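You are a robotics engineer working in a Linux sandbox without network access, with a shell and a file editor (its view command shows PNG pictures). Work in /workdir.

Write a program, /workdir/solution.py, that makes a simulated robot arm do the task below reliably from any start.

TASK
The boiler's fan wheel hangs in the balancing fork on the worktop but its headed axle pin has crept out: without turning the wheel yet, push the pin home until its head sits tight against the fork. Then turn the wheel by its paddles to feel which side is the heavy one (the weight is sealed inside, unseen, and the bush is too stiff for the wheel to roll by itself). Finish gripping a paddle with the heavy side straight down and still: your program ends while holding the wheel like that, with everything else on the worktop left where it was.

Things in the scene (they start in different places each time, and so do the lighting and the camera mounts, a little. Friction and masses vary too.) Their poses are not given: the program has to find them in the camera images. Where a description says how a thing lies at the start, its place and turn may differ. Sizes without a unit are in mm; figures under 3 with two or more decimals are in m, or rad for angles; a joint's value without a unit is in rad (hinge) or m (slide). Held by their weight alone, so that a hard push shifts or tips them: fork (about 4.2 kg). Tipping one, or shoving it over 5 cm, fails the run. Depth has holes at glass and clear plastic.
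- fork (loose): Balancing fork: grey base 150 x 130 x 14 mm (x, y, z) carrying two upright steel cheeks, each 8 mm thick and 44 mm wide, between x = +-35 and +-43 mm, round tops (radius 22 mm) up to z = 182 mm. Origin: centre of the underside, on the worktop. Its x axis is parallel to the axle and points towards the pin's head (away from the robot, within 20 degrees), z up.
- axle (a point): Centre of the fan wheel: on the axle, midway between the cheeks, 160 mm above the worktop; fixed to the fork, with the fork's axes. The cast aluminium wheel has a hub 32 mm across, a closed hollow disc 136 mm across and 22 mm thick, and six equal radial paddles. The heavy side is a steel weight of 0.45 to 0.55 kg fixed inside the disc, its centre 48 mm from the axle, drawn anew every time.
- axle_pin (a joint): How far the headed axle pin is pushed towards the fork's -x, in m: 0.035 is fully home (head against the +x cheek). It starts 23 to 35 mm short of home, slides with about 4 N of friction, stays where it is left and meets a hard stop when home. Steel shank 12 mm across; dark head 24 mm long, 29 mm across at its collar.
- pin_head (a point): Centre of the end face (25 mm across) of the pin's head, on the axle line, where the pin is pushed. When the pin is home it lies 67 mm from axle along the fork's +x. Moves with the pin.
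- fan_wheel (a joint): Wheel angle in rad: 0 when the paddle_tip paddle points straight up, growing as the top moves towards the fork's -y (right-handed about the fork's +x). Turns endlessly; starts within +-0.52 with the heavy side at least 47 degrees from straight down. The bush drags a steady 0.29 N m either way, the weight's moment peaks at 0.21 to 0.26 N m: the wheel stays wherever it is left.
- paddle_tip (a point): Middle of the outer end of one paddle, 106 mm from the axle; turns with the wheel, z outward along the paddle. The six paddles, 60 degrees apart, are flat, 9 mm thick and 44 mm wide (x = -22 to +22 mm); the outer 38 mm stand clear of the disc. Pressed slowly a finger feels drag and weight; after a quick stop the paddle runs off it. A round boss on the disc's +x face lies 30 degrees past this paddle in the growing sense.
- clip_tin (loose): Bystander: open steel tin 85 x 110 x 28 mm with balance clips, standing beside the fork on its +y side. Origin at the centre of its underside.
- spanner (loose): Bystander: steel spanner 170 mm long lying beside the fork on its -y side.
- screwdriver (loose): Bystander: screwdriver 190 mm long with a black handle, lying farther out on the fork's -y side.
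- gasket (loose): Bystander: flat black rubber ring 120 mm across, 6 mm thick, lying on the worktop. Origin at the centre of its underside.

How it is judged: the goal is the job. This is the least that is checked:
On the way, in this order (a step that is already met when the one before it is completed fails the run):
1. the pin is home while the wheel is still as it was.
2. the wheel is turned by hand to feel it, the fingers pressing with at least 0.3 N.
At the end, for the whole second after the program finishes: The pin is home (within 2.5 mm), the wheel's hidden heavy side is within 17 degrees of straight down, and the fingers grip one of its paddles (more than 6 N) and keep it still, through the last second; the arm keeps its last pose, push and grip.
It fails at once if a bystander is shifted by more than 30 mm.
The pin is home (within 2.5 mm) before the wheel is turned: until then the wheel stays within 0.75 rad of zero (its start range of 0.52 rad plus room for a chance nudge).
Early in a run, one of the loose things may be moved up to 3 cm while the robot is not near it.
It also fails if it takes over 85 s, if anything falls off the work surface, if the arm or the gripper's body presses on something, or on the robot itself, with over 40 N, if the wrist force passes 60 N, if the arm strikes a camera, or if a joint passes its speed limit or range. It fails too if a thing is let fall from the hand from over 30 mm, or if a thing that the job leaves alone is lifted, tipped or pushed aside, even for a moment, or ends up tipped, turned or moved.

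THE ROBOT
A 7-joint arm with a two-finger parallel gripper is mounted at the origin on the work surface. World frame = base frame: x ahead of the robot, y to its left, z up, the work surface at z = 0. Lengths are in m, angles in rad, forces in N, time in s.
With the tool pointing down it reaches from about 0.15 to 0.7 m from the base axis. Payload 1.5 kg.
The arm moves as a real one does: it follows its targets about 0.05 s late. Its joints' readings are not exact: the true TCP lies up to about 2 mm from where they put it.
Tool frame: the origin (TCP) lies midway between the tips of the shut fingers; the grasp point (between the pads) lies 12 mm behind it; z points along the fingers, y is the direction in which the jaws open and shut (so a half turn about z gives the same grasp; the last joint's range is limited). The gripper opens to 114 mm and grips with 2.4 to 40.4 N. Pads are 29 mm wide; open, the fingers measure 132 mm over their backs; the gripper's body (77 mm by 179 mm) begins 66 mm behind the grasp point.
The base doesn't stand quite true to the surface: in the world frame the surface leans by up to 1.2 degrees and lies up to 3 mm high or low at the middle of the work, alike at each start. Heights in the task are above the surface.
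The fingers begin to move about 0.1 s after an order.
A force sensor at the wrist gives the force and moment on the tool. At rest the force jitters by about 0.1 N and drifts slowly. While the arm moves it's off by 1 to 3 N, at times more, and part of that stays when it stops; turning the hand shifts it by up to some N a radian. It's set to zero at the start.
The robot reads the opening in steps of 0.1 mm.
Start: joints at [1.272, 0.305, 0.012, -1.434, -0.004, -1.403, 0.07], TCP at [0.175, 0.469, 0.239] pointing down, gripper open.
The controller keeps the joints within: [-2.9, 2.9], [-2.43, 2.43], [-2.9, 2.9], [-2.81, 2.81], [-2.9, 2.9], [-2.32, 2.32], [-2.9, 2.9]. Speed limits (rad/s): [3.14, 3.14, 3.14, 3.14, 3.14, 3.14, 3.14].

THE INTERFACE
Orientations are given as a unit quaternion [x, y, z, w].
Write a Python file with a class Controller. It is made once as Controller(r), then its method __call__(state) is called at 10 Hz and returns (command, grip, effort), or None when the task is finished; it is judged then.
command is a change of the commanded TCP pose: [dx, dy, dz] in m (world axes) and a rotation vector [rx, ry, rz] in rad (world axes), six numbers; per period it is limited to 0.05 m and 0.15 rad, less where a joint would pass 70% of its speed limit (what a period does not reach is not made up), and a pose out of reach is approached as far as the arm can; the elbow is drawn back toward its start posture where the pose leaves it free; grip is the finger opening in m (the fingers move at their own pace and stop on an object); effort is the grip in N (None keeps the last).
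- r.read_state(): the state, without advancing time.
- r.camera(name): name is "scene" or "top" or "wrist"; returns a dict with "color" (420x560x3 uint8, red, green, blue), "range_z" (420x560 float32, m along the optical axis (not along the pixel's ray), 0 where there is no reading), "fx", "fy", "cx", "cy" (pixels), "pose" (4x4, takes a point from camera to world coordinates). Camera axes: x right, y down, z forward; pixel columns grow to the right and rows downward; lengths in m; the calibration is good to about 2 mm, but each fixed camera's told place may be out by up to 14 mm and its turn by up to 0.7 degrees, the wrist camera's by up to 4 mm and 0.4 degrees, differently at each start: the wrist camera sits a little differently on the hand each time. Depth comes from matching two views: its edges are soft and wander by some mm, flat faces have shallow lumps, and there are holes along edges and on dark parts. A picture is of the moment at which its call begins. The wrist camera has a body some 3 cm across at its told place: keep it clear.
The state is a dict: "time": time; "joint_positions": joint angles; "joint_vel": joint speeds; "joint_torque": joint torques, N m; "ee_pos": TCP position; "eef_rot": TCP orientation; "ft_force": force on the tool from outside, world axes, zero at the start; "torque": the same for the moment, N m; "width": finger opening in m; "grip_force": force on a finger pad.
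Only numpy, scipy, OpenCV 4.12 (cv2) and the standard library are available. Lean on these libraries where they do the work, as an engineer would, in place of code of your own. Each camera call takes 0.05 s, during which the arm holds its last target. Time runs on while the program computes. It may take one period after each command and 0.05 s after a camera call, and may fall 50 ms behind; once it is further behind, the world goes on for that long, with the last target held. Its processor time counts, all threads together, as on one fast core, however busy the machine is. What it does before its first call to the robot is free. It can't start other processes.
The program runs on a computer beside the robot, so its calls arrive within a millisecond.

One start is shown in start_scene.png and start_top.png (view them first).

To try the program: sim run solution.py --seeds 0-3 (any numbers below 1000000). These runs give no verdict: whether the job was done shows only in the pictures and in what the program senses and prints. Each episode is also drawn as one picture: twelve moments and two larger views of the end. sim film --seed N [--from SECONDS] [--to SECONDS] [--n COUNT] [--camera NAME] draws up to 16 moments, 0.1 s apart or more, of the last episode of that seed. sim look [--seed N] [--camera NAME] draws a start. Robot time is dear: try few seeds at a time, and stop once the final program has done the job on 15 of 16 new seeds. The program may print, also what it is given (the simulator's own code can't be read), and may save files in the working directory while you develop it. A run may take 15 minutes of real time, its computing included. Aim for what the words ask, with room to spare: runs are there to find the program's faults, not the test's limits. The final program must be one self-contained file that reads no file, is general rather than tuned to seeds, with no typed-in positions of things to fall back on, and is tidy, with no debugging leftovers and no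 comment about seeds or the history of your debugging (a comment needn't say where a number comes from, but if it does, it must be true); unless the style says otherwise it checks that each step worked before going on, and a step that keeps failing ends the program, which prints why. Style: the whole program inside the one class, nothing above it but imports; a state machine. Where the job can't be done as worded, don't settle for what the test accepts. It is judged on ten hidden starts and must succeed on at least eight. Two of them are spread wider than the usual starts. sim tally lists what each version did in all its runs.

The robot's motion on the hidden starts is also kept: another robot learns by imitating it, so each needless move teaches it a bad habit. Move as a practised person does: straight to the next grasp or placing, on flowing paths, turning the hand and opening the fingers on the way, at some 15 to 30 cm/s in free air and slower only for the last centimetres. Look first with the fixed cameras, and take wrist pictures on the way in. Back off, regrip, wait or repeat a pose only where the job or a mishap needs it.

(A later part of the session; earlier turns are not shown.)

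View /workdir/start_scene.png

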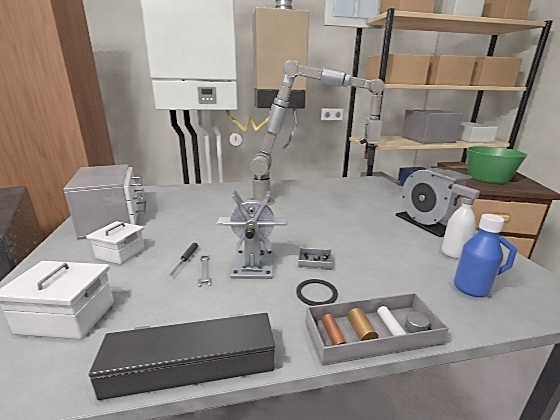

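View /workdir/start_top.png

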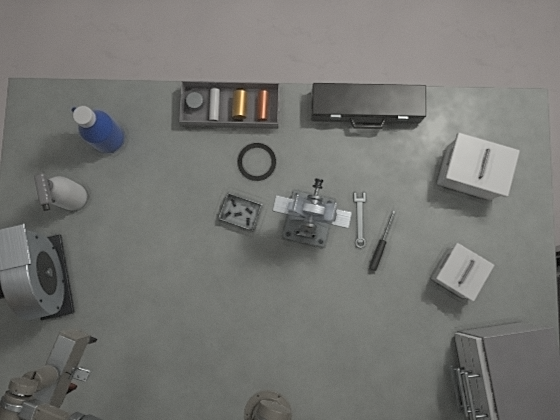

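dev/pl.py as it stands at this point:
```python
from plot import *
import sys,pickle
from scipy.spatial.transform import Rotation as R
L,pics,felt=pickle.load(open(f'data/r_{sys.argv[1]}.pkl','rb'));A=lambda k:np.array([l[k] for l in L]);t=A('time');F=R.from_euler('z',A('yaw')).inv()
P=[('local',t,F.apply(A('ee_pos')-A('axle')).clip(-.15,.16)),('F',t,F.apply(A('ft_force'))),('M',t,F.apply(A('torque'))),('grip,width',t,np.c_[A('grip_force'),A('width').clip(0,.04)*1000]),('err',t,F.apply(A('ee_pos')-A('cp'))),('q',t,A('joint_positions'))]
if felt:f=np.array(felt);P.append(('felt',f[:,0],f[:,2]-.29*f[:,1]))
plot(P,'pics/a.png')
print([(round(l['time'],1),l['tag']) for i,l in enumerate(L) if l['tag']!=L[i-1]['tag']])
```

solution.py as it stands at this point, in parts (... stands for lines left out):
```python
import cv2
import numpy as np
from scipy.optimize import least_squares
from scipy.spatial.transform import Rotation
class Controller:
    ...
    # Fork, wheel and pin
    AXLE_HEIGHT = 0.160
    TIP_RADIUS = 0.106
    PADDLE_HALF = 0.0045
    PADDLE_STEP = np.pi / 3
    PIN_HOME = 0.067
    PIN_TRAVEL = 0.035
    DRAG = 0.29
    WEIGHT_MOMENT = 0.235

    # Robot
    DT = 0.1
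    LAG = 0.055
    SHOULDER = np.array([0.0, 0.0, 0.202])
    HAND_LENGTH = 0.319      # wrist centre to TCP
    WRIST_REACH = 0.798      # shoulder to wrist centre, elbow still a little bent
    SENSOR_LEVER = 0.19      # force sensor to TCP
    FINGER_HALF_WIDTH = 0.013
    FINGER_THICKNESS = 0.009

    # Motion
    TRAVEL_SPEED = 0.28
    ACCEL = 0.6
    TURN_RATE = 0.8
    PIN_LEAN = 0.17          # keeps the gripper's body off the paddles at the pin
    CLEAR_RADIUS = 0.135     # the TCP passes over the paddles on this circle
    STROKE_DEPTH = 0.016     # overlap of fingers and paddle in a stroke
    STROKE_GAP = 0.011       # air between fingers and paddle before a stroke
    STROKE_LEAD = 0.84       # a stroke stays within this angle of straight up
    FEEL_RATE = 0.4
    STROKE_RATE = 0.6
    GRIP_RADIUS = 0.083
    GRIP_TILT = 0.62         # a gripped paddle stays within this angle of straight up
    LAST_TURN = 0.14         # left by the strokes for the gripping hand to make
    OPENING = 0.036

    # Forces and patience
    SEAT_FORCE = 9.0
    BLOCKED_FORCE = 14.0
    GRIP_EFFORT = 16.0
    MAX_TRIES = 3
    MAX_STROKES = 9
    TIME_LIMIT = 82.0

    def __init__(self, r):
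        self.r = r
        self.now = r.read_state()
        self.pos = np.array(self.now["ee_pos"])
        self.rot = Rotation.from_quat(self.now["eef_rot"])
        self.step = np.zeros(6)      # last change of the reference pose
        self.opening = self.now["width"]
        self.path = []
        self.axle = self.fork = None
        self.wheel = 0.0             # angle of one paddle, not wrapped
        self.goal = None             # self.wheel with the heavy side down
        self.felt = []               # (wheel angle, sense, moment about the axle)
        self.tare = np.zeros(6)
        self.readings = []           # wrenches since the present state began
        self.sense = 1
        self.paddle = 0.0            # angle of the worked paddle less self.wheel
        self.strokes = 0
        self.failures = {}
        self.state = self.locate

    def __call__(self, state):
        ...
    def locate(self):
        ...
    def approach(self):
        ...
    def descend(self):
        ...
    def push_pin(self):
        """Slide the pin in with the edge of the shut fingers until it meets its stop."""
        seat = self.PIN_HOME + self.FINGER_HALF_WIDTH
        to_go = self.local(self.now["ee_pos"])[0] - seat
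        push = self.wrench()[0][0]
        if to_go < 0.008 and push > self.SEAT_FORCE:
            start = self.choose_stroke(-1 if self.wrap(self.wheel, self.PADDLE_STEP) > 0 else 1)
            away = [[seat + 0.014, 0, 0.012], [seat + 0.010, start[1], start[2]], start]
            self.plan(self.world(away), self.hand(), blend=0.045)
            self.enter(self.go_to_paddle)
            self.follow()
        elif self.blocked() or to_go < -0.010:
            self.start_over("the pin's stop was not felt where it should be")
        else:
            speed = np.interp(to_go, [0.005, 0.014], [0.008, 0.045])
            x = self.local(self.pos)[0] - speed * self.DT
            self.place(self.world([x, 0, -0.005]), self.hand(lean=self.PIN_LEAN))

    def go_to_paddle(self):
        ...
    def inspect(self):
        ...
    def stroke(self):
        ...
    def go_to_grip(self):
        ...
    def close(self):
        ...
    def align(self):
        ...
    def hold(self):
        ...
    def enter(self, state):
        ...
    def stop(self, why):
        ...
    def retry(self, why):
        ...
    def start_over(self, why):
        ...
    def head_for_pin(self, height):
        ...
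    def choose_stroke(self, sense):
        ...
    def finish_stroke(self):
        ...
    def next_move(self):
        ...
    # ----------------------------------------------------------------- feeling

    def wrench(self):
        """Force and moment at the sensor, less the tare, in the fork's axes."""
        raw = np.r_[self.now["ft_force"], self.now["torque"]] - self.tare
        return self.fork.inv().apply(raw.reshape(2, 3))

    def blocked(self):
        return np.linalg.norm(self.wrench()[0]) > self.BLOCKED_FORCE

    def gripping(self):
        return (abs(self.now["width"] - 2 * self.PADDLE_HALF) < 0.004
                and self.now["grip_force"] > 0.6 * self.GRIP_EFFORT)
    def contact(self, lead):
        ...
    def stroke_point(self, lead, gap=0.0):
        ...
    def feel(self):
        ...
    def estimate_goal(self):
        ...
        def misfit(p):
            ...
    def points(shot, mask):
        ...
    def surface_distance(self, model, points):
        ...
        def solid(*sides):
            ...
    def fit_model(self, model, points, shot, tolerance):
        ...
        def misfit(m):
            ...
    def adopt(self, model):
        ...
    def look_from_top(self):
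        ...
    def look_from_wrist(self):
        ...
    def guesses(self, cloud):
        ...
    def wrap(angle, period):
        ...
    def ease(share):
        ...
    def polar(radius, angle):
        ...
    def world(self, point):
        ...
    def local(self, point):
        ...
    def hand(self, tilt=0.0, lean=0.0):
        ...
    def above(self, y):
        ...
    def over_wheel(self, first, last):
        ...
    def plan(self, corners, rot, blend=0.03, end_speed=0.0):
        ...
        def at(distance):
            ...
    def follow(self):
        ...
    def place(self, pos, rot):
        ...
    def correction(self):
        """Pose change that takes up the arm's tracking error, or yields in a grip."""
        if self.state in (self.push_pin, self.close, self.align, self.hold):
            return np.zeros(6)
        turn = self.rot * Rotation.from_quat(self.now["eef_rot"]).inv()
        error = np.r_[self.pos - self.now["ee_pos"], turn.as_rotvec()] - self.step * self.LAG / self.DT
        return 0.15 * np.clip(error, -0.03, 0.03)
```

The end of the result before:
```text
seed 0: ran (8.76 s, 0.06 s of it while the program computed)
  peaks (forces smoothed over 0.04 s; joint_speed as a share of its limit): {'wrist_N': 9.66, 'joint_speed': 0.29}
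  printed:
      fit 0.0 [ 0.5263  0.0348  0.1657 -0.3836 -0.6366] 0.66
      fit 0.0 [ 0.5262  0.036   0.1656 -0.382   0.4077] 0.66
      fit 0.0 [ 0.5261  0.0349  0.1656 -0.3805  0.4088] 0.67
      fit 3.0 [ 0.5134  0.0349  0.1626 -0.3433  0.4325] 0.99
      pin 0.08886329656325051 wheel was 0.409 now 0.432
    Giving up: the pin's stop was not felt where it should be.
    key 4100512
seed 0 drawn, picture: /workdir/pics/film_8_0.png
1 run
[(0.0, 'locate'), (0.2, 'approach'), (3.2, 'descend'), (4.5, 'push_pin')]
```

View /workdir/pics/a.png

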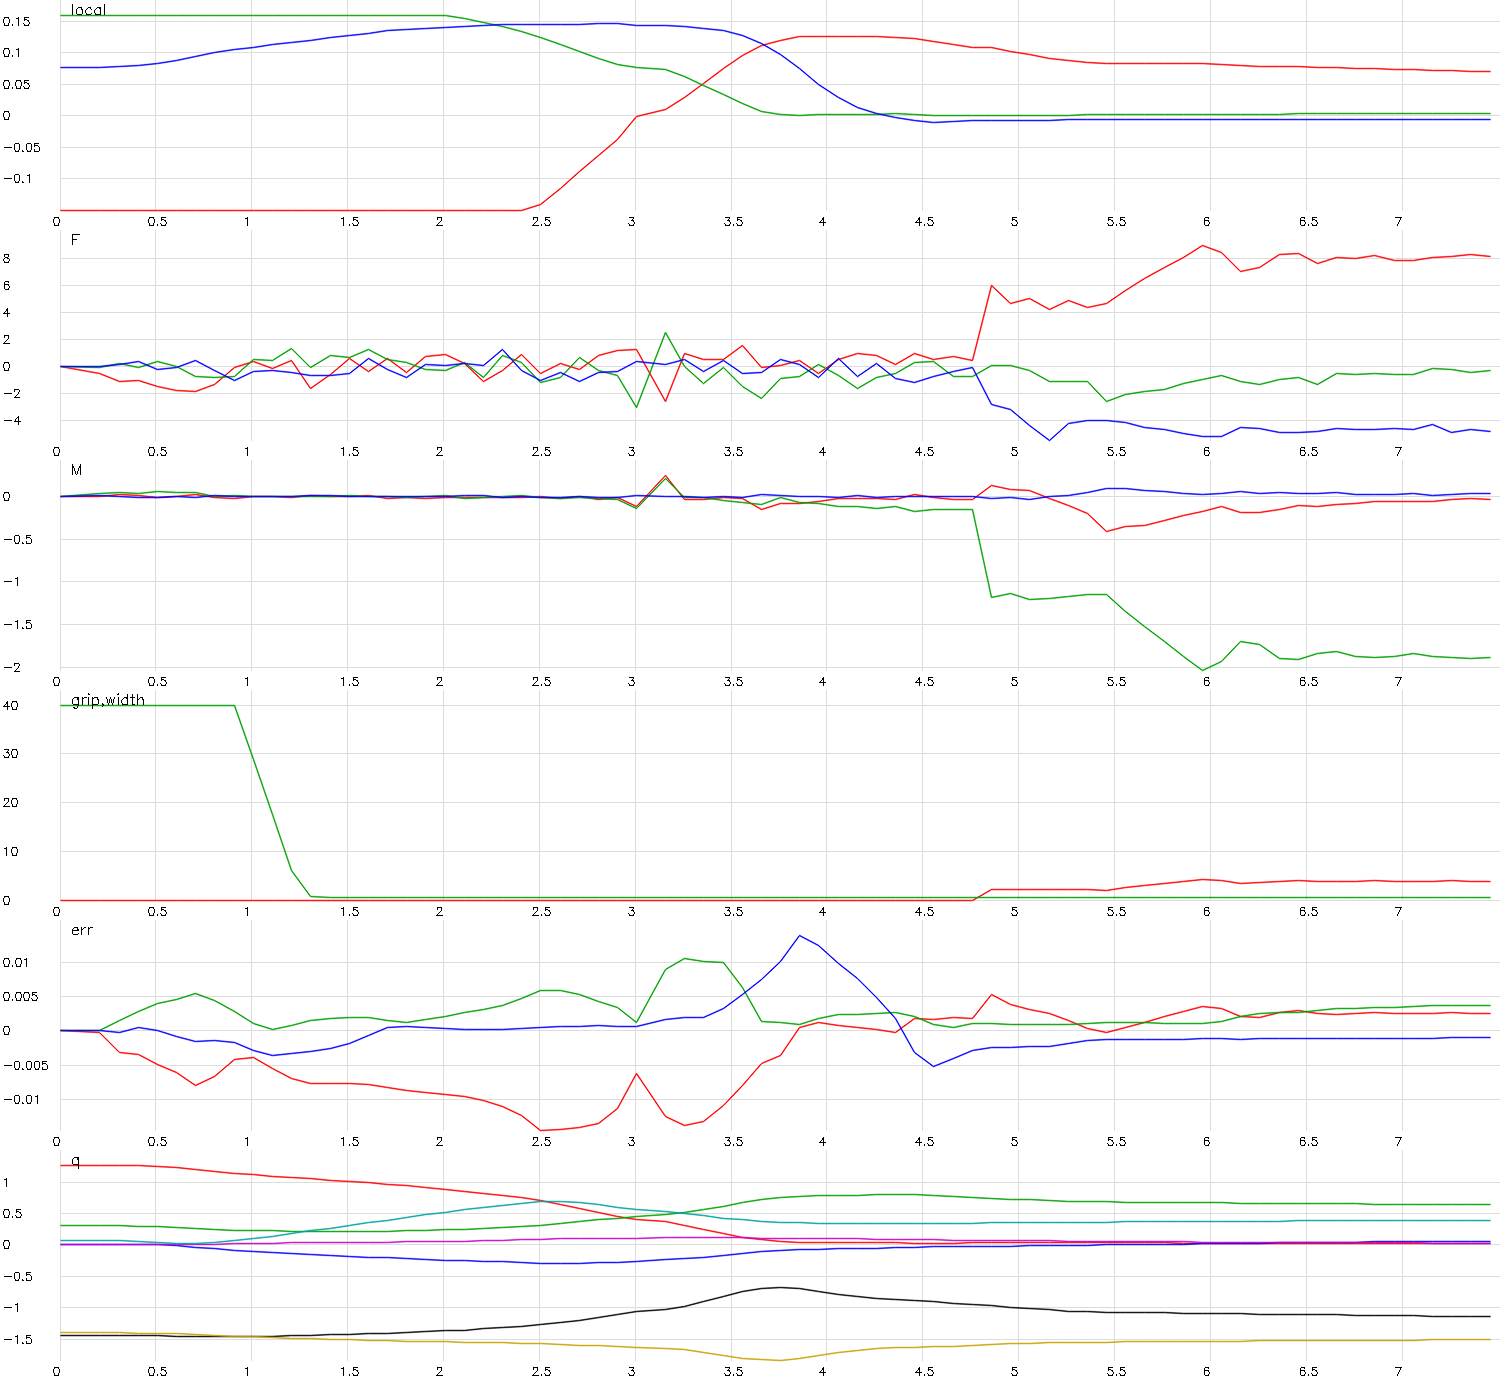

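```bash
cd /workdir; sim film --seed 0 --from 4.4 --to 7.5 --n 6 --camera top; cat > dev/tab.py <<'E'
import sys,pickle,numpy as np
from scipy.spatial.transform import Rotation as R
np.set_printoptions(precision=2,suppress=True,linewidth=170,floatmode='fixed',sign=' ')
L,pics,felt=pickle.load(open(f'data/r_{sys.argv[1]}.pkl','rb'))
for l in L:
    if l['tag'] in sys.argv[2:]:
        F=R.from_euler('z',l['yaw']).inv();print('%.1f'%l['time'],l['tag'],F.apply(l['ee_pos']-l['axle'])*1e3,F.apply(l['ee_pos']-l['cp'])*1e3,F.apply(l['ft_force']-l['tare'][:3]),F.apply(l['torque']-l['tare'][3:]),'%.2f %.1f w%.2f'%(l['grip_force'],l['width']*1e3,l['wheel']))
E
python3 dev/tab.py 4100512 push_pin; cp "$(ls -t pics/film* | head -1)" pics/b.png
```

View /workdir/pics/b.png

```text
picture: /workdir/pics/part_0_0.png
4.5 push_pin [122.31   2.14  -8.19] [ 1.81  2.14 -3.19] [ 0.51  1.04 -1.34] [ 0.07 -0.11  0.01] 0.00 0.5 w0.43
4.6 push_pin [117.63   0.89 -10.14] [ 1.63  0.89 -5.14] [ 0.05  1.07 -0.93] [ 0.03 -0.10  0.00] 0.00 0.5 w0.43
4.7 push_pin [113.39   0.56  -9.04] [ 1.89  0.56 -4.04] [ 0.34  0.01 -0.50] [ 0.01 -0.09  0.01] 0.00 0.5 w0.43
4.8 push_pin [108.81   1.01  -7.89] [ 1.81  1.01 -2.89] [ 0.04 -0.04 -0.27] [ 0.01 -0.09  0.00] 0.00 0.5 w0.43
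4.9 push_pin [107.77   1.00  -7.48] [ 5.27  1.00 -2.48] [ 5.53  0.82 -2.95] [ 0.18 -1.12 -0.02] 2.18 0.5 w0.43
5.0 push_pin [101.91   0.96  -7.42] [ 3.91  0.96 -2.42] [ 4.26  0.84 -3.36] [ 0.13 -1.07 -0.01] 2.20 0.5 w0.43
5.1 push_pin [96.67  0.94 -7.34] [ 3.17  0.94 -2.34] [ 4.56  0.47 -4.55] [ 0.12 -1.14 -0.03] 2.21 0.5 w0.43
5.2 push_pin [91.47  0.95 -7.26] [ 2.47  0.95 -2.26] [ 3.74 -0.37 -5.59] [ 0.03 -1.13  0.00] 2.20 0.5 w0.43
5.3 push_pin [87.03  0.99 -6.90] [ 1.49  0.99 -1.90] [ 4.47 -0.37 -4.41] [-0.06 -1.11  0.01] 2.13 0.5 w0.43
5.4 push_pin [84.22  1.12 -6.46] [ 0.32  1.12 -1.46] [ 3.94 -0.39 -4.16] [-0.16 -1.08  0.05] 2.06 0.5 w0.43
5.5 push_pin [82.82  1.24 -6.33] [-0.28  1.24 -1.33] [ 4.21 -1.83 -4.19] [-0.37 -1.09  0.09] 2.04 0.5 w0.43
5.6 push_pin [82.79  1.18 -6.29] [ 0.49  1.18 -1.29] [ 5.20 -1.32 -4.32] [-0.30 -1.28  0.09] 2.56 0.5 w0.43
5.7 push_pin [82.77  1.15 -6.26] [ 1.26  1.15 -1.26] [ 6.03 -1.10 -4.64] [-0.29 -1.46  0.08] 3.00 0.5 w0.43
5.8 push_pin [82.75  1.13 -6.23] [ 2.04  1.13 -1.23] [ 6.91 -0.94 -4.85] [-0.24 -1.63  0.06] 3.40 0.5 w0.43
5.9 push_pin [82.73  1.10 -6.21] [ 2.82  1.10 -1.21] [ 7.65 -0.50 -5.11] [-0.18 -1.80  0.04] 3.82 0.5 w0.43
6.0 push_pin [82.71  1.08 -6.17] [ 3.60  1.08 -1.17] [ 8.55 -0.25 -5.36] [-0.12 -1.97  0.03] 4.23 0.5 w0.43
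6.1 push_pin [81.59  1.40 -6.17] [ 3.28  1.40 -1.17] [ 7.99  0.07 -5.30] [-0.07 -1.87  0.04] 3.93 0.5 w0.43
6.2 push_pin [79.68  2.14 -6.21] [ 2.17  2.14 -1.21] [ 6.61 -0.39 -4.66] [-0.14 -1.63  0.06] 3.47 0.5 w0.43
6.3 push_pin [78.71  2.58 -6.19] [ 2.01  2.58 -1.19] [ 6.88 -0.60 -4.73] [-0.14 -1.67  0.04] 3.51 0.5 w0.43
6.4 push_pin [78.58  2.62 -6.15] [ 2.68  2.62 -1.15] [ 7.86 -0.20 -5.01] [-0.11 -1.83  0.05] 3.89 0.5 w0.43
6.5 push_pin [78.02  2.74 -6.13] [ 2.91  2.74 -1.13] [ 7.93 -0.06 -5.06] [-0.05 -1.84  0.04] 3.97 0.5 w0.43
6.6 push_pin [76.85  2.99 -6.12] [ 2.54  2.99 -1.12] [ 7.17 -0.56 -4.98] [-0.07 -1.77  0.04] 3.78 0.5 w0.43
6.7 push_pin [75.87  3.21 -6.11] [ 2.36  3.21 -1.11] [ 7.59  0.22 -4.74] [-0.05 -1.75  0.05] 3.74 0.5 w0.43
6.8 push_pin [75.28  3.31 -6.10] [ 2.57  3.31 -1.10] [ 7.56  0.15 -4.81] [-0.03 -1.81  0.03] 3.87 0.5 w0.43
6.9 push_pin [74.61  3.40 -6.08] [ 2.71  3.40 -1.08] [ 7.74  0.23 -4.85] [-0.01 -1.82  0.03] 3.93 0.5 w0.43
7.0 push_pin [73.68  3.49 -6.07] [ 2.58  3.49 -1.07] [ 7.42  0.11 -4.73] [-0.01 -1.80  0.03] 3.85 0.5 w0.43
7.1 push_pin [72.80  3.58 -6.06] [ 2.49  3.58 -1.06] [ 7.43  0.13 -4.78] [-0.01 -1.78  0.04] 3.83 0.5 w0.43
7.2 push_pin [72.08  3.64 -6.05] [ 2.57  3.64 -1.05] [ 7.62  0.60 -4.45] [-0.02 -1.81  0.02] 3.89 0.5 w0.43
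7.3 push_pin [71.34  3.68 -6.04] [ 2.63  3.68 -1.04] [ 7.70  0.53 -5.08] [ 0.02 -1.82  0.03] 3.91 0.5 w0.43
7.4 push_pin [70.48  3.71 -6.03] [ 2.57  3.71 -1.03] [ 7.83  0.27 -4.84] [ 0.02 -1.83  0.04] 3.87 0.5 w0.43
7.5 push_pin [69.66  3.74 -6.02] [ 2.55  3.74 -1.02] [ 7.67  0.42 -4.94] [ 0.01 -1.82  0.03] 3.87 0.5 w0.43
```

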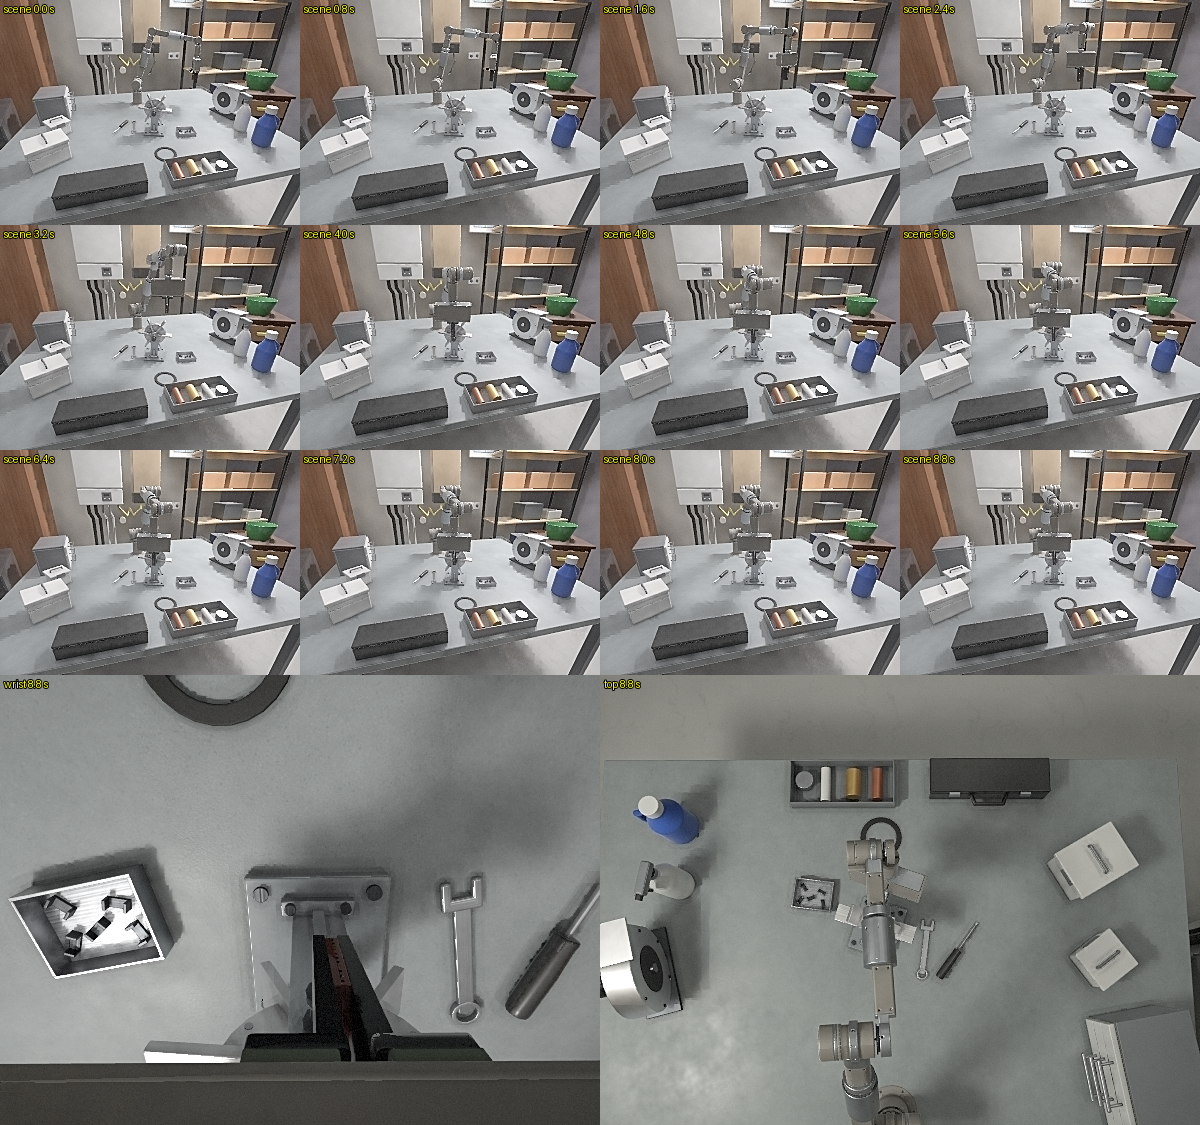

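```bash
cd /workdir; python3 - <<'E'
s=open('solution.py').read()
def rep(a,b):
    global s
    assert s.count(a)==1,a
    s=s.replace(a,b)
rep("""        push = self.wrench()[0][0]
        if to_go < 0.008 and push > self.SEAT_FORCE:
""","""        touch = self.touch()
        if to_go > 0.008 and touch > 1.0:
            self.sliding.append(touch)
        if to_go < 0.008 and touch > np.median(self.sliding) + self.SEAT_FORCE:
""")
rep("    SEAT_FORCE = 9.0\n","    SEAT_FORCE = 1.2         # above the pin's friction; little more would shift the fork\n")
rep("    DRAG = 0.29\n","    PIN_FRICTION = 4.0\n    DRAG = 0.29\n")
rep("        self.strokes = 0\n","        self.sliding = [self.PIN_FRICTION]\n        self.strokes = 0\n")
rep("    def blocked(self):",'''    def touch(self):
        """Force pressing on the fingers; the pad reading is the mean of the two."""
        return 2 * self.now["grip_force"]

    def blocked(self):''')
rep("FINGER_HALF_WIDTH = 0.013","FINGER_HALF_WIDTH = 0.0145")
rep("return 0.15 * np.clip","return 0.08 * np.clip")
rep("SENSOR_LEVER = 0.19 ","SENSOR_LEVER = 0.195")
open('solution.py','w').write(s)
E
cat solution.py dev/wrap.py > dev/run.py; sim run dev/run.py --seeds 0; python3 dev/pl.py 4100512;python3 dev/tab.py 4100512 inspect stroke close align hold
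```

View /workdir/pics/a.png

```text
seed 0: ran (24.05 s)
  peaks (forces smoothed over 0.04 s; joint_speed as a share of its limit): {'wrist_N': 9.12, 'joint_speed': 0.3}
  printed:
      fit 0.0 [ 0.5263  0.0348  0.1657 -0.3836 -0.6366] 0.66
      fit 0.0 [ 0.5262  0.036   0.1656 -0.382   0.4077] 0.66
      fit 0.0 [ 0.5261  0.0349  0.1656 -0.3805  0.4088] 0.67
      fit 3.0 [ 0.5134  0.0347  0.1627 -0.3401  0.4309] 0.99
      pin 0.08905239899233314 wheel was 0.409 now 0.431
      fit 7.2 [ 0.5133  0.0345  0.1634 -0.3321  0.4309] 0.98
      pin 0.0644846137504804 wheel was 0.431 now 0.431
      goal -3.607064105474674 wheel -0.858
      fit 12.4 [ 0.5134  0.0344  0.1633 -0.3376 -0.8397] 0.99
      pin 0.06434870986996374 wheel was -0.858 now -0.840
      goal -3.611717141569901 wheel -1.878
      fit 16.2 [ 0.5132  0.0347  0.1634 -0.3334 -1.8658] 1.0
      pin 0.06420174606132732 wheel was -1.878 now -1.866
      goal -3.5994992054005195 wheel -2.932
    Done: pin home, holding the wheel with its heavy side down.
    key 4100512
seed 0 drawn, picture: /workdir/pics/film_9_0.png
1 run
[(0.0, 'locate'), (0.1, 'approach'), (3.1, 'descend'), (4.4, 'push_pin'), (5.9, 'go_to_paddle'), (7.2, 'inspect'), (7.5, 'stroke'), (11.2, 'go_to_paddle'), (12.4, 'inspect'), (12.8, 'stroke'), (14.9, 'go_to_paddle'), (16.2, 'inspect'), (16.6, 'stroke'), (18.8, 'go_to_grip'), (20.1, 'close'), (20.4, 'align'), (22.4, 'hold')]
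7.2 inspect [ -0.11 -67.13  76.97] [ 0.44  1.03 -0.75] [-0.48  0.53  0.14] [ 0.02  0.10 -0.00] 0.00 0.5 w0.43
7.3 inspect [  0.54 -67.28  76.55] [ 1.09  0.88 -1.17] [ 0.21  0.57  0.21] [ 0.00  0.06 -0.01] 0.00 0.5 w0.43
7.5 inspect [  0.44 -67.91  76.34] [ 0.99  0.25 -1.38] [-0.13  0.01 -0.08] [ 0.00 -0.00  0.00] 0.00 0.5 w0.43
7.5 stroke [  0.75 -68.30  76.29] [ 0.75 -2.79 -2.14] [ 0.24  0.12  0.02] [ 0.01 -0.01 -0.00] 0.00 0.5 w0.43
7.7 stroke [  0.31 -67.76  76.54] [ 0.31 -6.49 -1.89] [-0.32 -1.46 -0.26] [-0.08 -0.02 -0.02] 0.00 0.5 w0.43
7.8 stroke [  0.40 -61.38  77.94] [ 0.40 -4.31 -0.65] [-0.69 -0.33  0.44] [-0.01 -0.01  0.02] 0.00 0.5 w0.43
7.8 stroke [  0.31 -56.19  79.16] [ 0.31 -2.95 -1.27] [ 0.18 -1.73 -0.93] [-0.29 -0.01 -0.00] 0.62 0.5 w0.42
8.0 stroke [  0.59 -56.17  80.08] [ 0.59 -6.82 -2.05] [-1.17 -2.11 -1.95] [-0.38  0.18  0.02] 0.98 0.5 w0.42
8.1 stroke [  1.58 -54.85  82.00] [ 1.58 -9.46 -1.65] [-1.42 -4.32 -1.40] [-0.84  0.24 -0.00] 2.16 0.5 w0.40
8.2 stroke [  1.68 -49.72  84.19] [ 1.68 -8.34 -0.84] [-2.39 -5.94  1.32] [-0.98  0.34  0.00] 2.64 0.5 w0.35
8.2 stroke [  1.75 -44.73  86.12] [ 1.75 -7.41 -0.13] [-1.85 -5.87  2.21] [-0.99  0.36  0.00] 2.69 0.5 w0.30
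8.3 stroke [  1.80 -40.10  87.65] [ 1.80 -6.89  0.35] [-2.31 -6.32  3.40] [-1.00  0.37  0.01] 2.71 0.5 w0.26
8.4 stroke [  1.85 -35.34  88.98] [ 1.85 -6.28  0.80] [-2.65 -5.68  4.11] [-0.96  0.39  0.01] 2.69 0.5 w0.21
8.6 stroke [  1.90 -30.45  90.11] [ 1.90 -5.58  1.21] [-1.99 -5.41  4.31] [-0.93  0.37  0.01] 2.58 0.5 w0.16
8.7 stroke [  1.97 -25.40  90.97] [ 1.97 -4.73  1.52] [-1.80 -5.95  4.77] [-0.88  0.35  0.01] 2.48 0.5 w0.11
8.8 stroke [  2.17 -20.26  91.26] [ 2.17 -3.82  1.43] [-0.89 -4.14  4.57] [-0.79  0.21  0.02] 2.23 0.5 w0.06
8.8 stroke [  2.37 -14.47  90.88] [ 2.37 -2.07  0.83] [-1.08 -4.14  3.74] [-0.72  0.05  0.01] 2.05 0.5 w0.01
8.9 stroke [ 2.24 -8.89 90.10] [ 2.24 -0.10 -0.01] [ 0.14 -4.84  3.57] [-0.77 -0.21 -0.02] 2.09 0.5 w-0.05
9.1 stroke [ 2.03 -5.05 89.63] [ 2.03  0.14 -0.40] [ 1.28 -4.85  4.10] [-0.77 -0.37 -0.04] 2.13 0.5 w-0.09
9.2 stroke [ 1.85 -0.23 89.06] [ 1.85  1.37 -0.75] [ 2.00 -3.66  4.16] [-0.68 -0.41 -0.03] 2.05 0.5 w-0.15
9.2 stroke [  1.84   4.65  88.46] [ 1.84  2.66 -0.98] [ 2.43 -3.23  3.66] [-0.59 -0.53 -0.05] 1.89 0.5 w-0.20
9.3 stroke [  1.04   7.62  87.72] [ 1.04  2.06 -1.21] [ 3.28 -3.45  2.52] [-0.67 -0.64 -0.05] 1.92 0.5 w-0.24
9.4 stroke [  0.28  10.61  86.93] [ 0.28  1.51 -1.35] [ 3.16 -3.42  2.44] [-0.65 -0.69 -0.03] 1.83 0.5 w-0.27
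9.6 stroke [-0.26 13.65 86.15] [-0.26  1.03 -1.33] [ 3.42 -3.43  1.40] [-0.64 -0.70 -0.03] 1.77 0.5 w-0.31
9.7 stroke [-0.67 16.74 85.32] [-0.67  0.64 -1.23] [ 3.74 -3.84  1.36] [-0.67 -0.71 -0.04] 1.71 0.5 w-0.34
9.8 stroke [-1.10 19.87 84.41] [-1.10  0.33 -1.07] [ 3.19 -3.72  0.85] [-0.66 -0.68 -0.03] 1.65 0.5 w-0.38
9.8 stroke [-1.47 22.94 83.42] [-1.47  0.01 -0.84] [ 2.89 -3.46  0.90] [-0.66 -0.63 -0.03] 1.60 0.5 w-0.42
9.9 stroke [-1.46 26.13 82.22] [-1.46 -0.15 -0.70] [ 2.41 -3.47  0.03] [-0.68 -0.57 -0.02] 1.53 0.5 w-0.45
10.1 stroke [-1.45 29.29 80.88] [-1.45 -0.28 -0.56] [ 2.00 -3.05 -0.32] [-0.70 -0.50 -0.02] 1.46 0.5 w-0.49
10.2 stroke [-1.43 32.39 79.42] [-1.43 -0.41 -0.41] [ 1.93 -3.11 -0.71] [-0.72 -0.44 -0.03] 1.40 0.5 w-0.53
10.2 stroke [-1.61 35.47 77.99] [-1.61 -0.49 -0.11] [ 1.20 -3.57 -0.23] [-0.69 -0.41 -0.02] 1.34 0.5 w-0.57
10.3 stroke [-1.83 38.32 76.58] [-1.83 -0.72  0.34] [ 1.87 -3.91 -0.36] [-0.67 -0.41 -0.01] 1.29 0.5 w-0.60
10.4 stroke [-1.80 41.24 74.78] [-1.80 -0.81  0.53] [ 0.85 -3.18 -0.56] [-0.68 -0.27 -0.01] 1.25 0.5 w-0.64
10.6 stroke [-1.78 44.51 72.75] [-1.78 -0.47  0.59] [ 0.41 -3.64 -0.10] [-0.69 -0.07 -0.00] 1.18 0.5 w-0.68
10.7 stroke [-1.68 47.97 70.79] [-1.68  0.15  0.85] [-0.28 -3.62  0.31] [-0.63  0.10  0.01] 1.13 0.5 w-0.73
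10.8 stroke [-1.25 51.44 68.89] [-1.25  0.86  1.28] [-1.26 -3.51  0.72] [-0.57  0.23  0.01] 1.06 0.5 w-0.77
10.8 stroke [-0.63 54.52 67.01] [-0.63  1.29  1.83] [-1.85 -3.01  0.35] [-0.47  0.32  0.01] 1.03 0.5 w-0.81
10.9 stroke [  0.05  57.34  65.30] [ 0.05  2.43  1.77] [-0.80 -2.39  0.26] [-0.46  0.24  0.02] 0.92 0.5 w-0.84
11.1 stroke [  0.05  58.41  64.26] [ 0.05  3.40  0.84] [-0.80 -2.05  0.50] [-0.40  0.17  0.01] 0.91 0.5 w-0.86
12.4 inspect [  0.42 -45.82  89.36] [ 0.25 -1.48  1.99] [-0.61 -0.19  0.19] [ 0.02  0.01  0.02] 0.00 0.5 w-0.84
12.6 inspect [  0.77 -46.63  88.62] [ 0.60 -2.30  1.25] [ 0.04  0.25  0.27] [ 0.04 -0.00  0.01] 0.00 0.5 w-0.84
12.7 inspect [  0.70 -46.70  88.04] [ 0.53 -2.36  0.67] [-0.06 -0.20 -0.10] [-0.01  0.00  0.00] 0.00 0.5 w-0.84
12.8 stroke [  0.91 -46.58  87.42] [ 0.91 -4.90  0.62] [-0.04 -0.50 -0.01] [-0.06 -0.01  0.01] 0.00 0.5 w-0.84
12.9 stroke [  0.01 -42.66  85.95] [ 0.01 -6.27 -0.85] [-0.18 -0.56 -0.40] [-0.04 -0.01 -0.00] 0.00 0.5 w-0.84
13.0 stroke [ -1.06 -35.77  85.34] [-1.06 -5.62 -2.62] [ 0.16 -0.71 -0.17] [-0.02 -0.00  0.00] 0.00 0.5 w-0.84
13.1 stroke [ -1.00 -30.86  86.68] [-1.00 -6.98 -2.37] [-0.71 -1.07 -1.82] [-0.30  0.10 -0.00] 0.68 0.5 w-0.88
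13.2 stroke [ -0.39 -25.22  88.39] [-0.39 -7.66 -1.36] [-1.27 -2.40 -0.63] [-0.37  0.21  0.02] 0.81 0.5 w-0.94
13.3 stroke [ -0.14 -16.25  89.52] [-0.14 -4.70 -0.56] [-0.36 -1.62 -1.42] [-0.31  0.18  0.02] 0.71 0.5 w-1.02
13.4 stroke [-0.09 -6.83 89.90] [-0.09 -0.69 -0.16] [-0.07 -0.68 -1.40] [-0.21  0.02 -0.01] 0.52 0.5 w-1.12
13.5 stroke [-0.04 -2.09 90.13] [-0.04 -1.34  0.39] [-0.96 -1.09 -0.87] [-0.25  0.11  0.01] 0.57 0.5 w-1.17
13.6 stroke [  0.02   1.50  89.82] [ 0.02 -3.12  0.74] [-1.35 -1.60 -0.69] [-0.30  0.25  0.00] 0.63 0.5 w-1.21
13.7 stroke [  0.00   7.13  89.06] [ 0.00 -2.80  0.96] [-0.99 -1.79 -0.39] [-0.30  0.19  0.00] 0.62 0.5 w-1.28
13.8 stroke [-0.01 13.41 87.77] [-0.01 -1.78  0.96] [-0.81 -1.82  0.21] [-0.20  0.11  0.02] 0.46 0.5 w-1.35
13.9 stroke [-0.01 18.22 86.44] [-0.01 -2.13  1.24] [-1.48 -1.72  0.35] [-0.22  0.21  0.00] 0.50 0.5 w-1.40
14.0 stroke [  0.10  23.45  84.66] [ 0.10 -1.95  1.38] [-1.27 -0.61  0.94] [-0.16  0.17  0.02] 0.43 0.5 w-1.46
14.1 stroke [  0.25  28.39  82.63] [ 0.25 -1.95  1.55] [-1.34 -0.64  1.29] [-0.15  0.18  0.01] 0.41 0.5 w-1.52
14.2 stroke [  0.47  33.16  80.24] [ 0.47 -1.97  1.67] [-0.88 -0.57  0.73] [-0.12  0.14  0.01] 0.39 0.5 w-1.58
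14.3 stroke [  0.58  37.77  77.55] [ 0.58 -1.99  1.77] [-0.62 -0.28  0.93] [-0.08  0.09 -0.00] 0.37 0.5 w-1.64
14.4 stroke [  0.63  42.18  74.60] [ 0.63 -2.03  1.88] [ 0.14 -1.01  0.68] [-0.07  0.06 -0.00] 0.33 0.5 w-1.70
14.5 stroke [  0.62  46.52  71.57] [ 0.62 -1.96  2.17] [-0.55 -0.05  0.95] [-0.05  0.09  0.02] 0.31 0.5 w-1.76
14.6 stroke [  0.87  50.59  68.60] [ 0.87 -1.57  2.43] [-0.65 -0.59  0.09] [-0.14  0.08  0.01] 0.27 0.5 w-1.81
14.7 stroke [  1.38  53.89  66.38] [ 1.38 -0.40  2.23] [-0.19 -0.37 -0.22] [-0.11  0.04  0.03] 0.21 0.5 w-1.85
14.8 stroke [  1.26  55.36  64.85] [ 1.26  0.35  1.43] [ 0.09 -0.36  0.44] [-0.04 -0.04 -0.01] 0.23 0.5 w-1.88
16.2 inspect [ -0.09 -47.95  88.49] [-0.13 -0.62  1.97] [-0.04 -0.39 -0.38] [-0.00  0.00 -0.02] 0.00 0.5 w-1.87
16.4 inspect [  0.25 -48.42  87.74] [ 0.22 -1.08  1.22] [-0.24 -0.35  0.16] [-0.01  0.02 -0.00] 0.00 0.5 w-1.87
16.4 inspect [  0.24 -48.51  87.17] [ 0.20 -1.17  0.65] [-0.03  0.03 -0.11] [-0.01 -0.01  0.00] 0.00 0.5 w-1.87
16.6 stroke [  0.37 -48.49  86.58] [ 0.37 -3.80  0.36] [ 0.17 -0.26 -0.16] [-0.05 -0.03  0.00] 0.00 0.5 w-1.87
16.6 stroke [ -0.64 -44.17  85.14] [-0.64 -4.79 -1.08] [ 0.24 -0.12  0.05] [ 0.00 -0.01  0.01] 0.00 0.5 w-1.87
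16.8 stroke [ -1.37 -37.19  84.83] [-1.37 -4.03 -2.48] [-0.11  0.10 -0.15] [ 0.00 -0.03 -0.00] 0.00 0.5 w-1.87
16.9 stroke [ -1.11 -30.75  86.61] [-1.11 -3.83 -1.96] [ 0.19 -0.77 -0.09] [-0.11  0.06 -0.01] 0.24 0.5 w-1.93
16.9 stroke [ -0.57 -23.47  88.45] [-0.57 -2.85 -1.01] [ 0.13 -0.77 -0.62] [-0.08  0.02 -0.00] 0.19 0.5 w-2.00
17.1 stroke [ -0.27 -16.98  89.55] [-0.27 -2.71 -0.41] [ 0.38 -0.60 -0.07] [-0.07  0.03 -0.01] 0.22 0.5 w-2.06
17.1 stroke [ -0.11 -10.79  90.06] [-0.11 -2.03 -0.05] [-0.40  0.13  0.00] [-0.09  0.05  0.00] 0.23 0.5 w-2.12
17.2 stroke [-0.08 -5.81 90.13] [-0.08 -2.46  0.19] [-0.33 -0.89 -0.21] [-0.14  0.07  0.02] 0.31 0.5 w-2.18
17.4 stroke [-0.03 -0.40 89.83] [-0.03 -2.43  0.39] [-0.32 -0.74 -0.75] [-0.15  0.07  0.00] 0.31 0.5 w-2.24
17.4 stroke [  0.00   4.93  89.21] [ 0.00 -2.45  0.60] [-0.60 -0.97 -0.86] [-0.15  0.09 -0.01] 0.34 0.5 w-2.30
17.6 stroke [  0.00  10.08  88.31] [ 0.00 -2.58  0.84] [-0.33 -0.18 -0.95] [-0.16  0.05 -0.01] 0.36 0.5 w-2.36
17.6 stroke [  0.03  15.25  87.08] [ 0.03 -2.62  1.06] [-0.33 -0.31 -0.40] [-0.19  0.10 -0.02] 0.41 0.5 w-2.42
17.8 stroke [  0.05  20.58  85.45] [ 0.05 -2.39  1.21] [-0.60 -0.75  0.18] [-0.16  0.11  0.01] 0.44 0.5 w-2.48
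17.9 stroke [  0.08  25.71  83.55] [ 0.08 -2.26  1.37] [-0.28 -0.15  0.26] [-0.16  0.12  0.01] 0.49 0.5 w-2.54
17.9 stroke [  0.10  30.72  81.33] [ 0.10 -2.11  1.52] [-0.91  0.16  1.42] [-0.16  0.12 -0.01] 0.54 0.5 w-2.60
18.1 stroke [  0.11  35.58  78.83] [ 0.11 -1.96  1.66] [-0.80 -0.63  1.32] [-0.12  0.15  0.00] 0.60 0.5 w-2.66
18.1 stroke [  0.09  40.28  76.03] [ 0.09 -1.80  1.80] [-1.16 -0.71  1.05] [-0.09  0.14  0.01] 0.66 0.5 w-2.72
18.2 stroke [  0.08  44.75  73.04] [ 0.08 -1.70  2.00] [-1.34 -1.23  0.97] [-0.11  0.20  0.00] 0.70 0.5 w-2.78
18.4 stroke [  0.10  48.88  69.95] [ 0.10 -1.72  2.37] [-1.25 -0.87  1.44] [-0.21  0.32  0.01] 0.75 0.5 w-2.84
18.4 stroke [  0.87  52.41  67.25] [ 0.87 -0.98  2.23] [-1.39 -1.13  0.73] [-0.25  0.26  0.02] 0.73 0.5 w-2.88
18.6 stroke [  0.97  54.47  65.33] [ 0.97 -0.53  1.89] [-1.76 -1.03  1.34] [-0.23  0.31  0.02] 0.80 0.5 w-2.91
18.6 stroke [  0.91  55.61  64.24] [ 0.91  0.59  0.82] [-0.97 -0.71  0.61] [-0.20  0.18  0.03] 0.78 0.5 w-2.93
20.1 close [ -0.58 -16.23  82.34] [-0.58  1.04  1.16] [-0.09  0.01 -0.43] [-0.15  0.01  0.00] 0.00 36.0 w-2.93
20.1 close [ -0.47 -16.38  81.52] [-0.47  0.89  0.33] [ 0.18  0.02  0.28] [ 0.01 -0.01  0.00] 0.00 29.0 w-2.93
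20.2 close [ -0.71 -15.98  80.88] [-0.71  1.29 -0.30] [-0.03  0.12 -0.01] [-0.00 -0.00 -0.00] 0.00 18.3 w-2.93
20.4 close [ -0.68 -16.99  80.38] [-0.68  0.27 -0.80] [-0.59 -0.85  0.37] [ 0.06  0.05  0.01] 15.92 9.0 w-2.93
20.4 align [ -0.67 -16.46  80.51] [-0.67  0.81 -0.67] [-0.49  0.11  1.64] [-0.07  0.07 -0.07] 16.00 9.0 w-2.94
20.6 align [ -0.67 -16.47  80.50] [-0.67  0.36 -0.78] [-0.69 -0.37  2.95] [-0.03  0.14 -0.14] 15.99 9.0 w-2.95
20.6 align [ -0.67 -16.53  80.45] [-0.67 -0.94 -1.08] [-0.28 -1.20  6.08] [ 0.28  0.13 -0.06] 16.02 9.0 w-2.98
20.8 align [ -0.65 -14.94  80.78] [-0.65 -1.32 -1.09] [-1.14 -0.49  5.63] [ 0.42  0.12 -0.05] 16.02 9.0 w-3.01
20.9 align [ -0.63 -12.64  81.20] [-0.63 -1.61 -1.06] [-0.27 -0.57  6.64] [ 0.37  0.11 -0.04] 16.02 9.0 w-3.05
20.9 align [-0.60 -9.73 81.64] [-0.60 -1.84 -0.98] [-0.76 -0.86  6.44] [ 0.36  0.10 -0.05] 16.01 9.0 w-3.09
21.1 align [-0.57 -6.34 82.02] [-0.57 -2.04 -0.87] [-0.94 -0.51  6.41] [ 0.33  0.12 -0.04] 16.00 9.0 w-3.14
21.1 align [-0.53 -2.56 82.27] [-0.53 -2.19 -0.73] [-0.12  0.15  6.93] [ 0.31  0.12 -0.06] 15.99 9.0 w-3.19
21.2 align [-0.50  1.52 82.36] [-0.50 -2.28 -0.56] [ 0.48  0.13  7.12] [ 0.29  0.11 -0.04] 15.99 9.0 w-3.24
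21.4 align [-0.46  5.79 82.23] [-0.46 -2.32 -0.38] [-0.24 -0.20  7.47] [ 0.23  0.12 -0.06] 15.98 9.0 w-3.29
21.4 align [-0.42 10.16 81.87] [-0.42 -2.29 -0.19] [-0.47 -0.30  7.25] [ 0.20  0.11 -0.04] 15.98 9.0 w-3.34
21.6 align [-0.39 14.53 81.27] [-0.39 -2.17 -0.03] [-1.05  0.29  7.52] [ 0.14  0.08 -0.02] 15.97 9.0 w-3.39
21.6 align [-0.35 18.77 80.47] [-0.35 -1.99  0.11] [-0.23  0.76  7.52] [ 0.05  0.04 -0.02] 15.97 9.0 w-3.44
21.8 align [-0.33 22.79 79.49] [-0.33 -1.76  0.21] [ 0.29  0.83  7.72] [-0.04  0.01 -0.04] 15.97 9.0 w-3.49
21.9 align [-0.31 26.41 78.43] [-0.31 -1.55  0.28] [ 1.43  0.19  8.85] [-0.12  0.01 -0.03] 15.97 9.0 w-3.52
21.9 align [-0.29 29.63 77.33] [-0.29 -1.28  0.30] [ 0.66  0.56  8.03] [-0.14  0.02 -0.03] 15.98 9.0 w-3.55
22.1 align [-0.27 32.39 76.27] [-0.27 -0.94  0.26] [ 0.74  0.10  7.96] [-0.17  0.03 -0.03] 15.98 9.0 w-3.58
22.1 align [-0.26 34.58 75.35] [-0.26 -0.57  0.16] [ 1.01  0.24  7.10] [-0.18  0.01 -0.01] 15.98 9.0 w-3.59
22.2 align [-0.24 36.12 74.65] [-0.24 -0.18  0.01] [ 0.69 -0.10  7.51] [-0.21  0.02 -0.04] 15.99 9.0 w-3.60
22.4 align [-0.24 36.94 74.27] [-0.24  0.25 -0.18] [ 1.01  0.33  7.04] [-0.18 -0.00 -0.05] 15.99 9.0 w-3.60
22.4 hold [-0.24 37.09 74.19] [-0.24  0.40 -0.25] [ 1.03  0.37  7.35] [-0.14  0.00 -0.02] 15.99 9.0 w-3.60
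22.6 hold [-0.24 37.09 74.18] [-0.24  0.40 -0.27] [ 0.94  0.62  7.12] [-0.17 -0.02  0.01] 16.00 9.0 w-3.60
22.6 hold [-0.25 37.10 74.19] [-0.25  0.40 -0.26] [ 1.02  0.53  7.24] [-0.17 -0.04  0.03] 16.00 9.0 w-3.60
22.8 hold [-0.24 37.10 74.18] [-0.24  0.40 -0.26] [ 1.05  0.63  7.16] [-0.17 -0.03  0.02] 16.00 9.0 w-3.60
```

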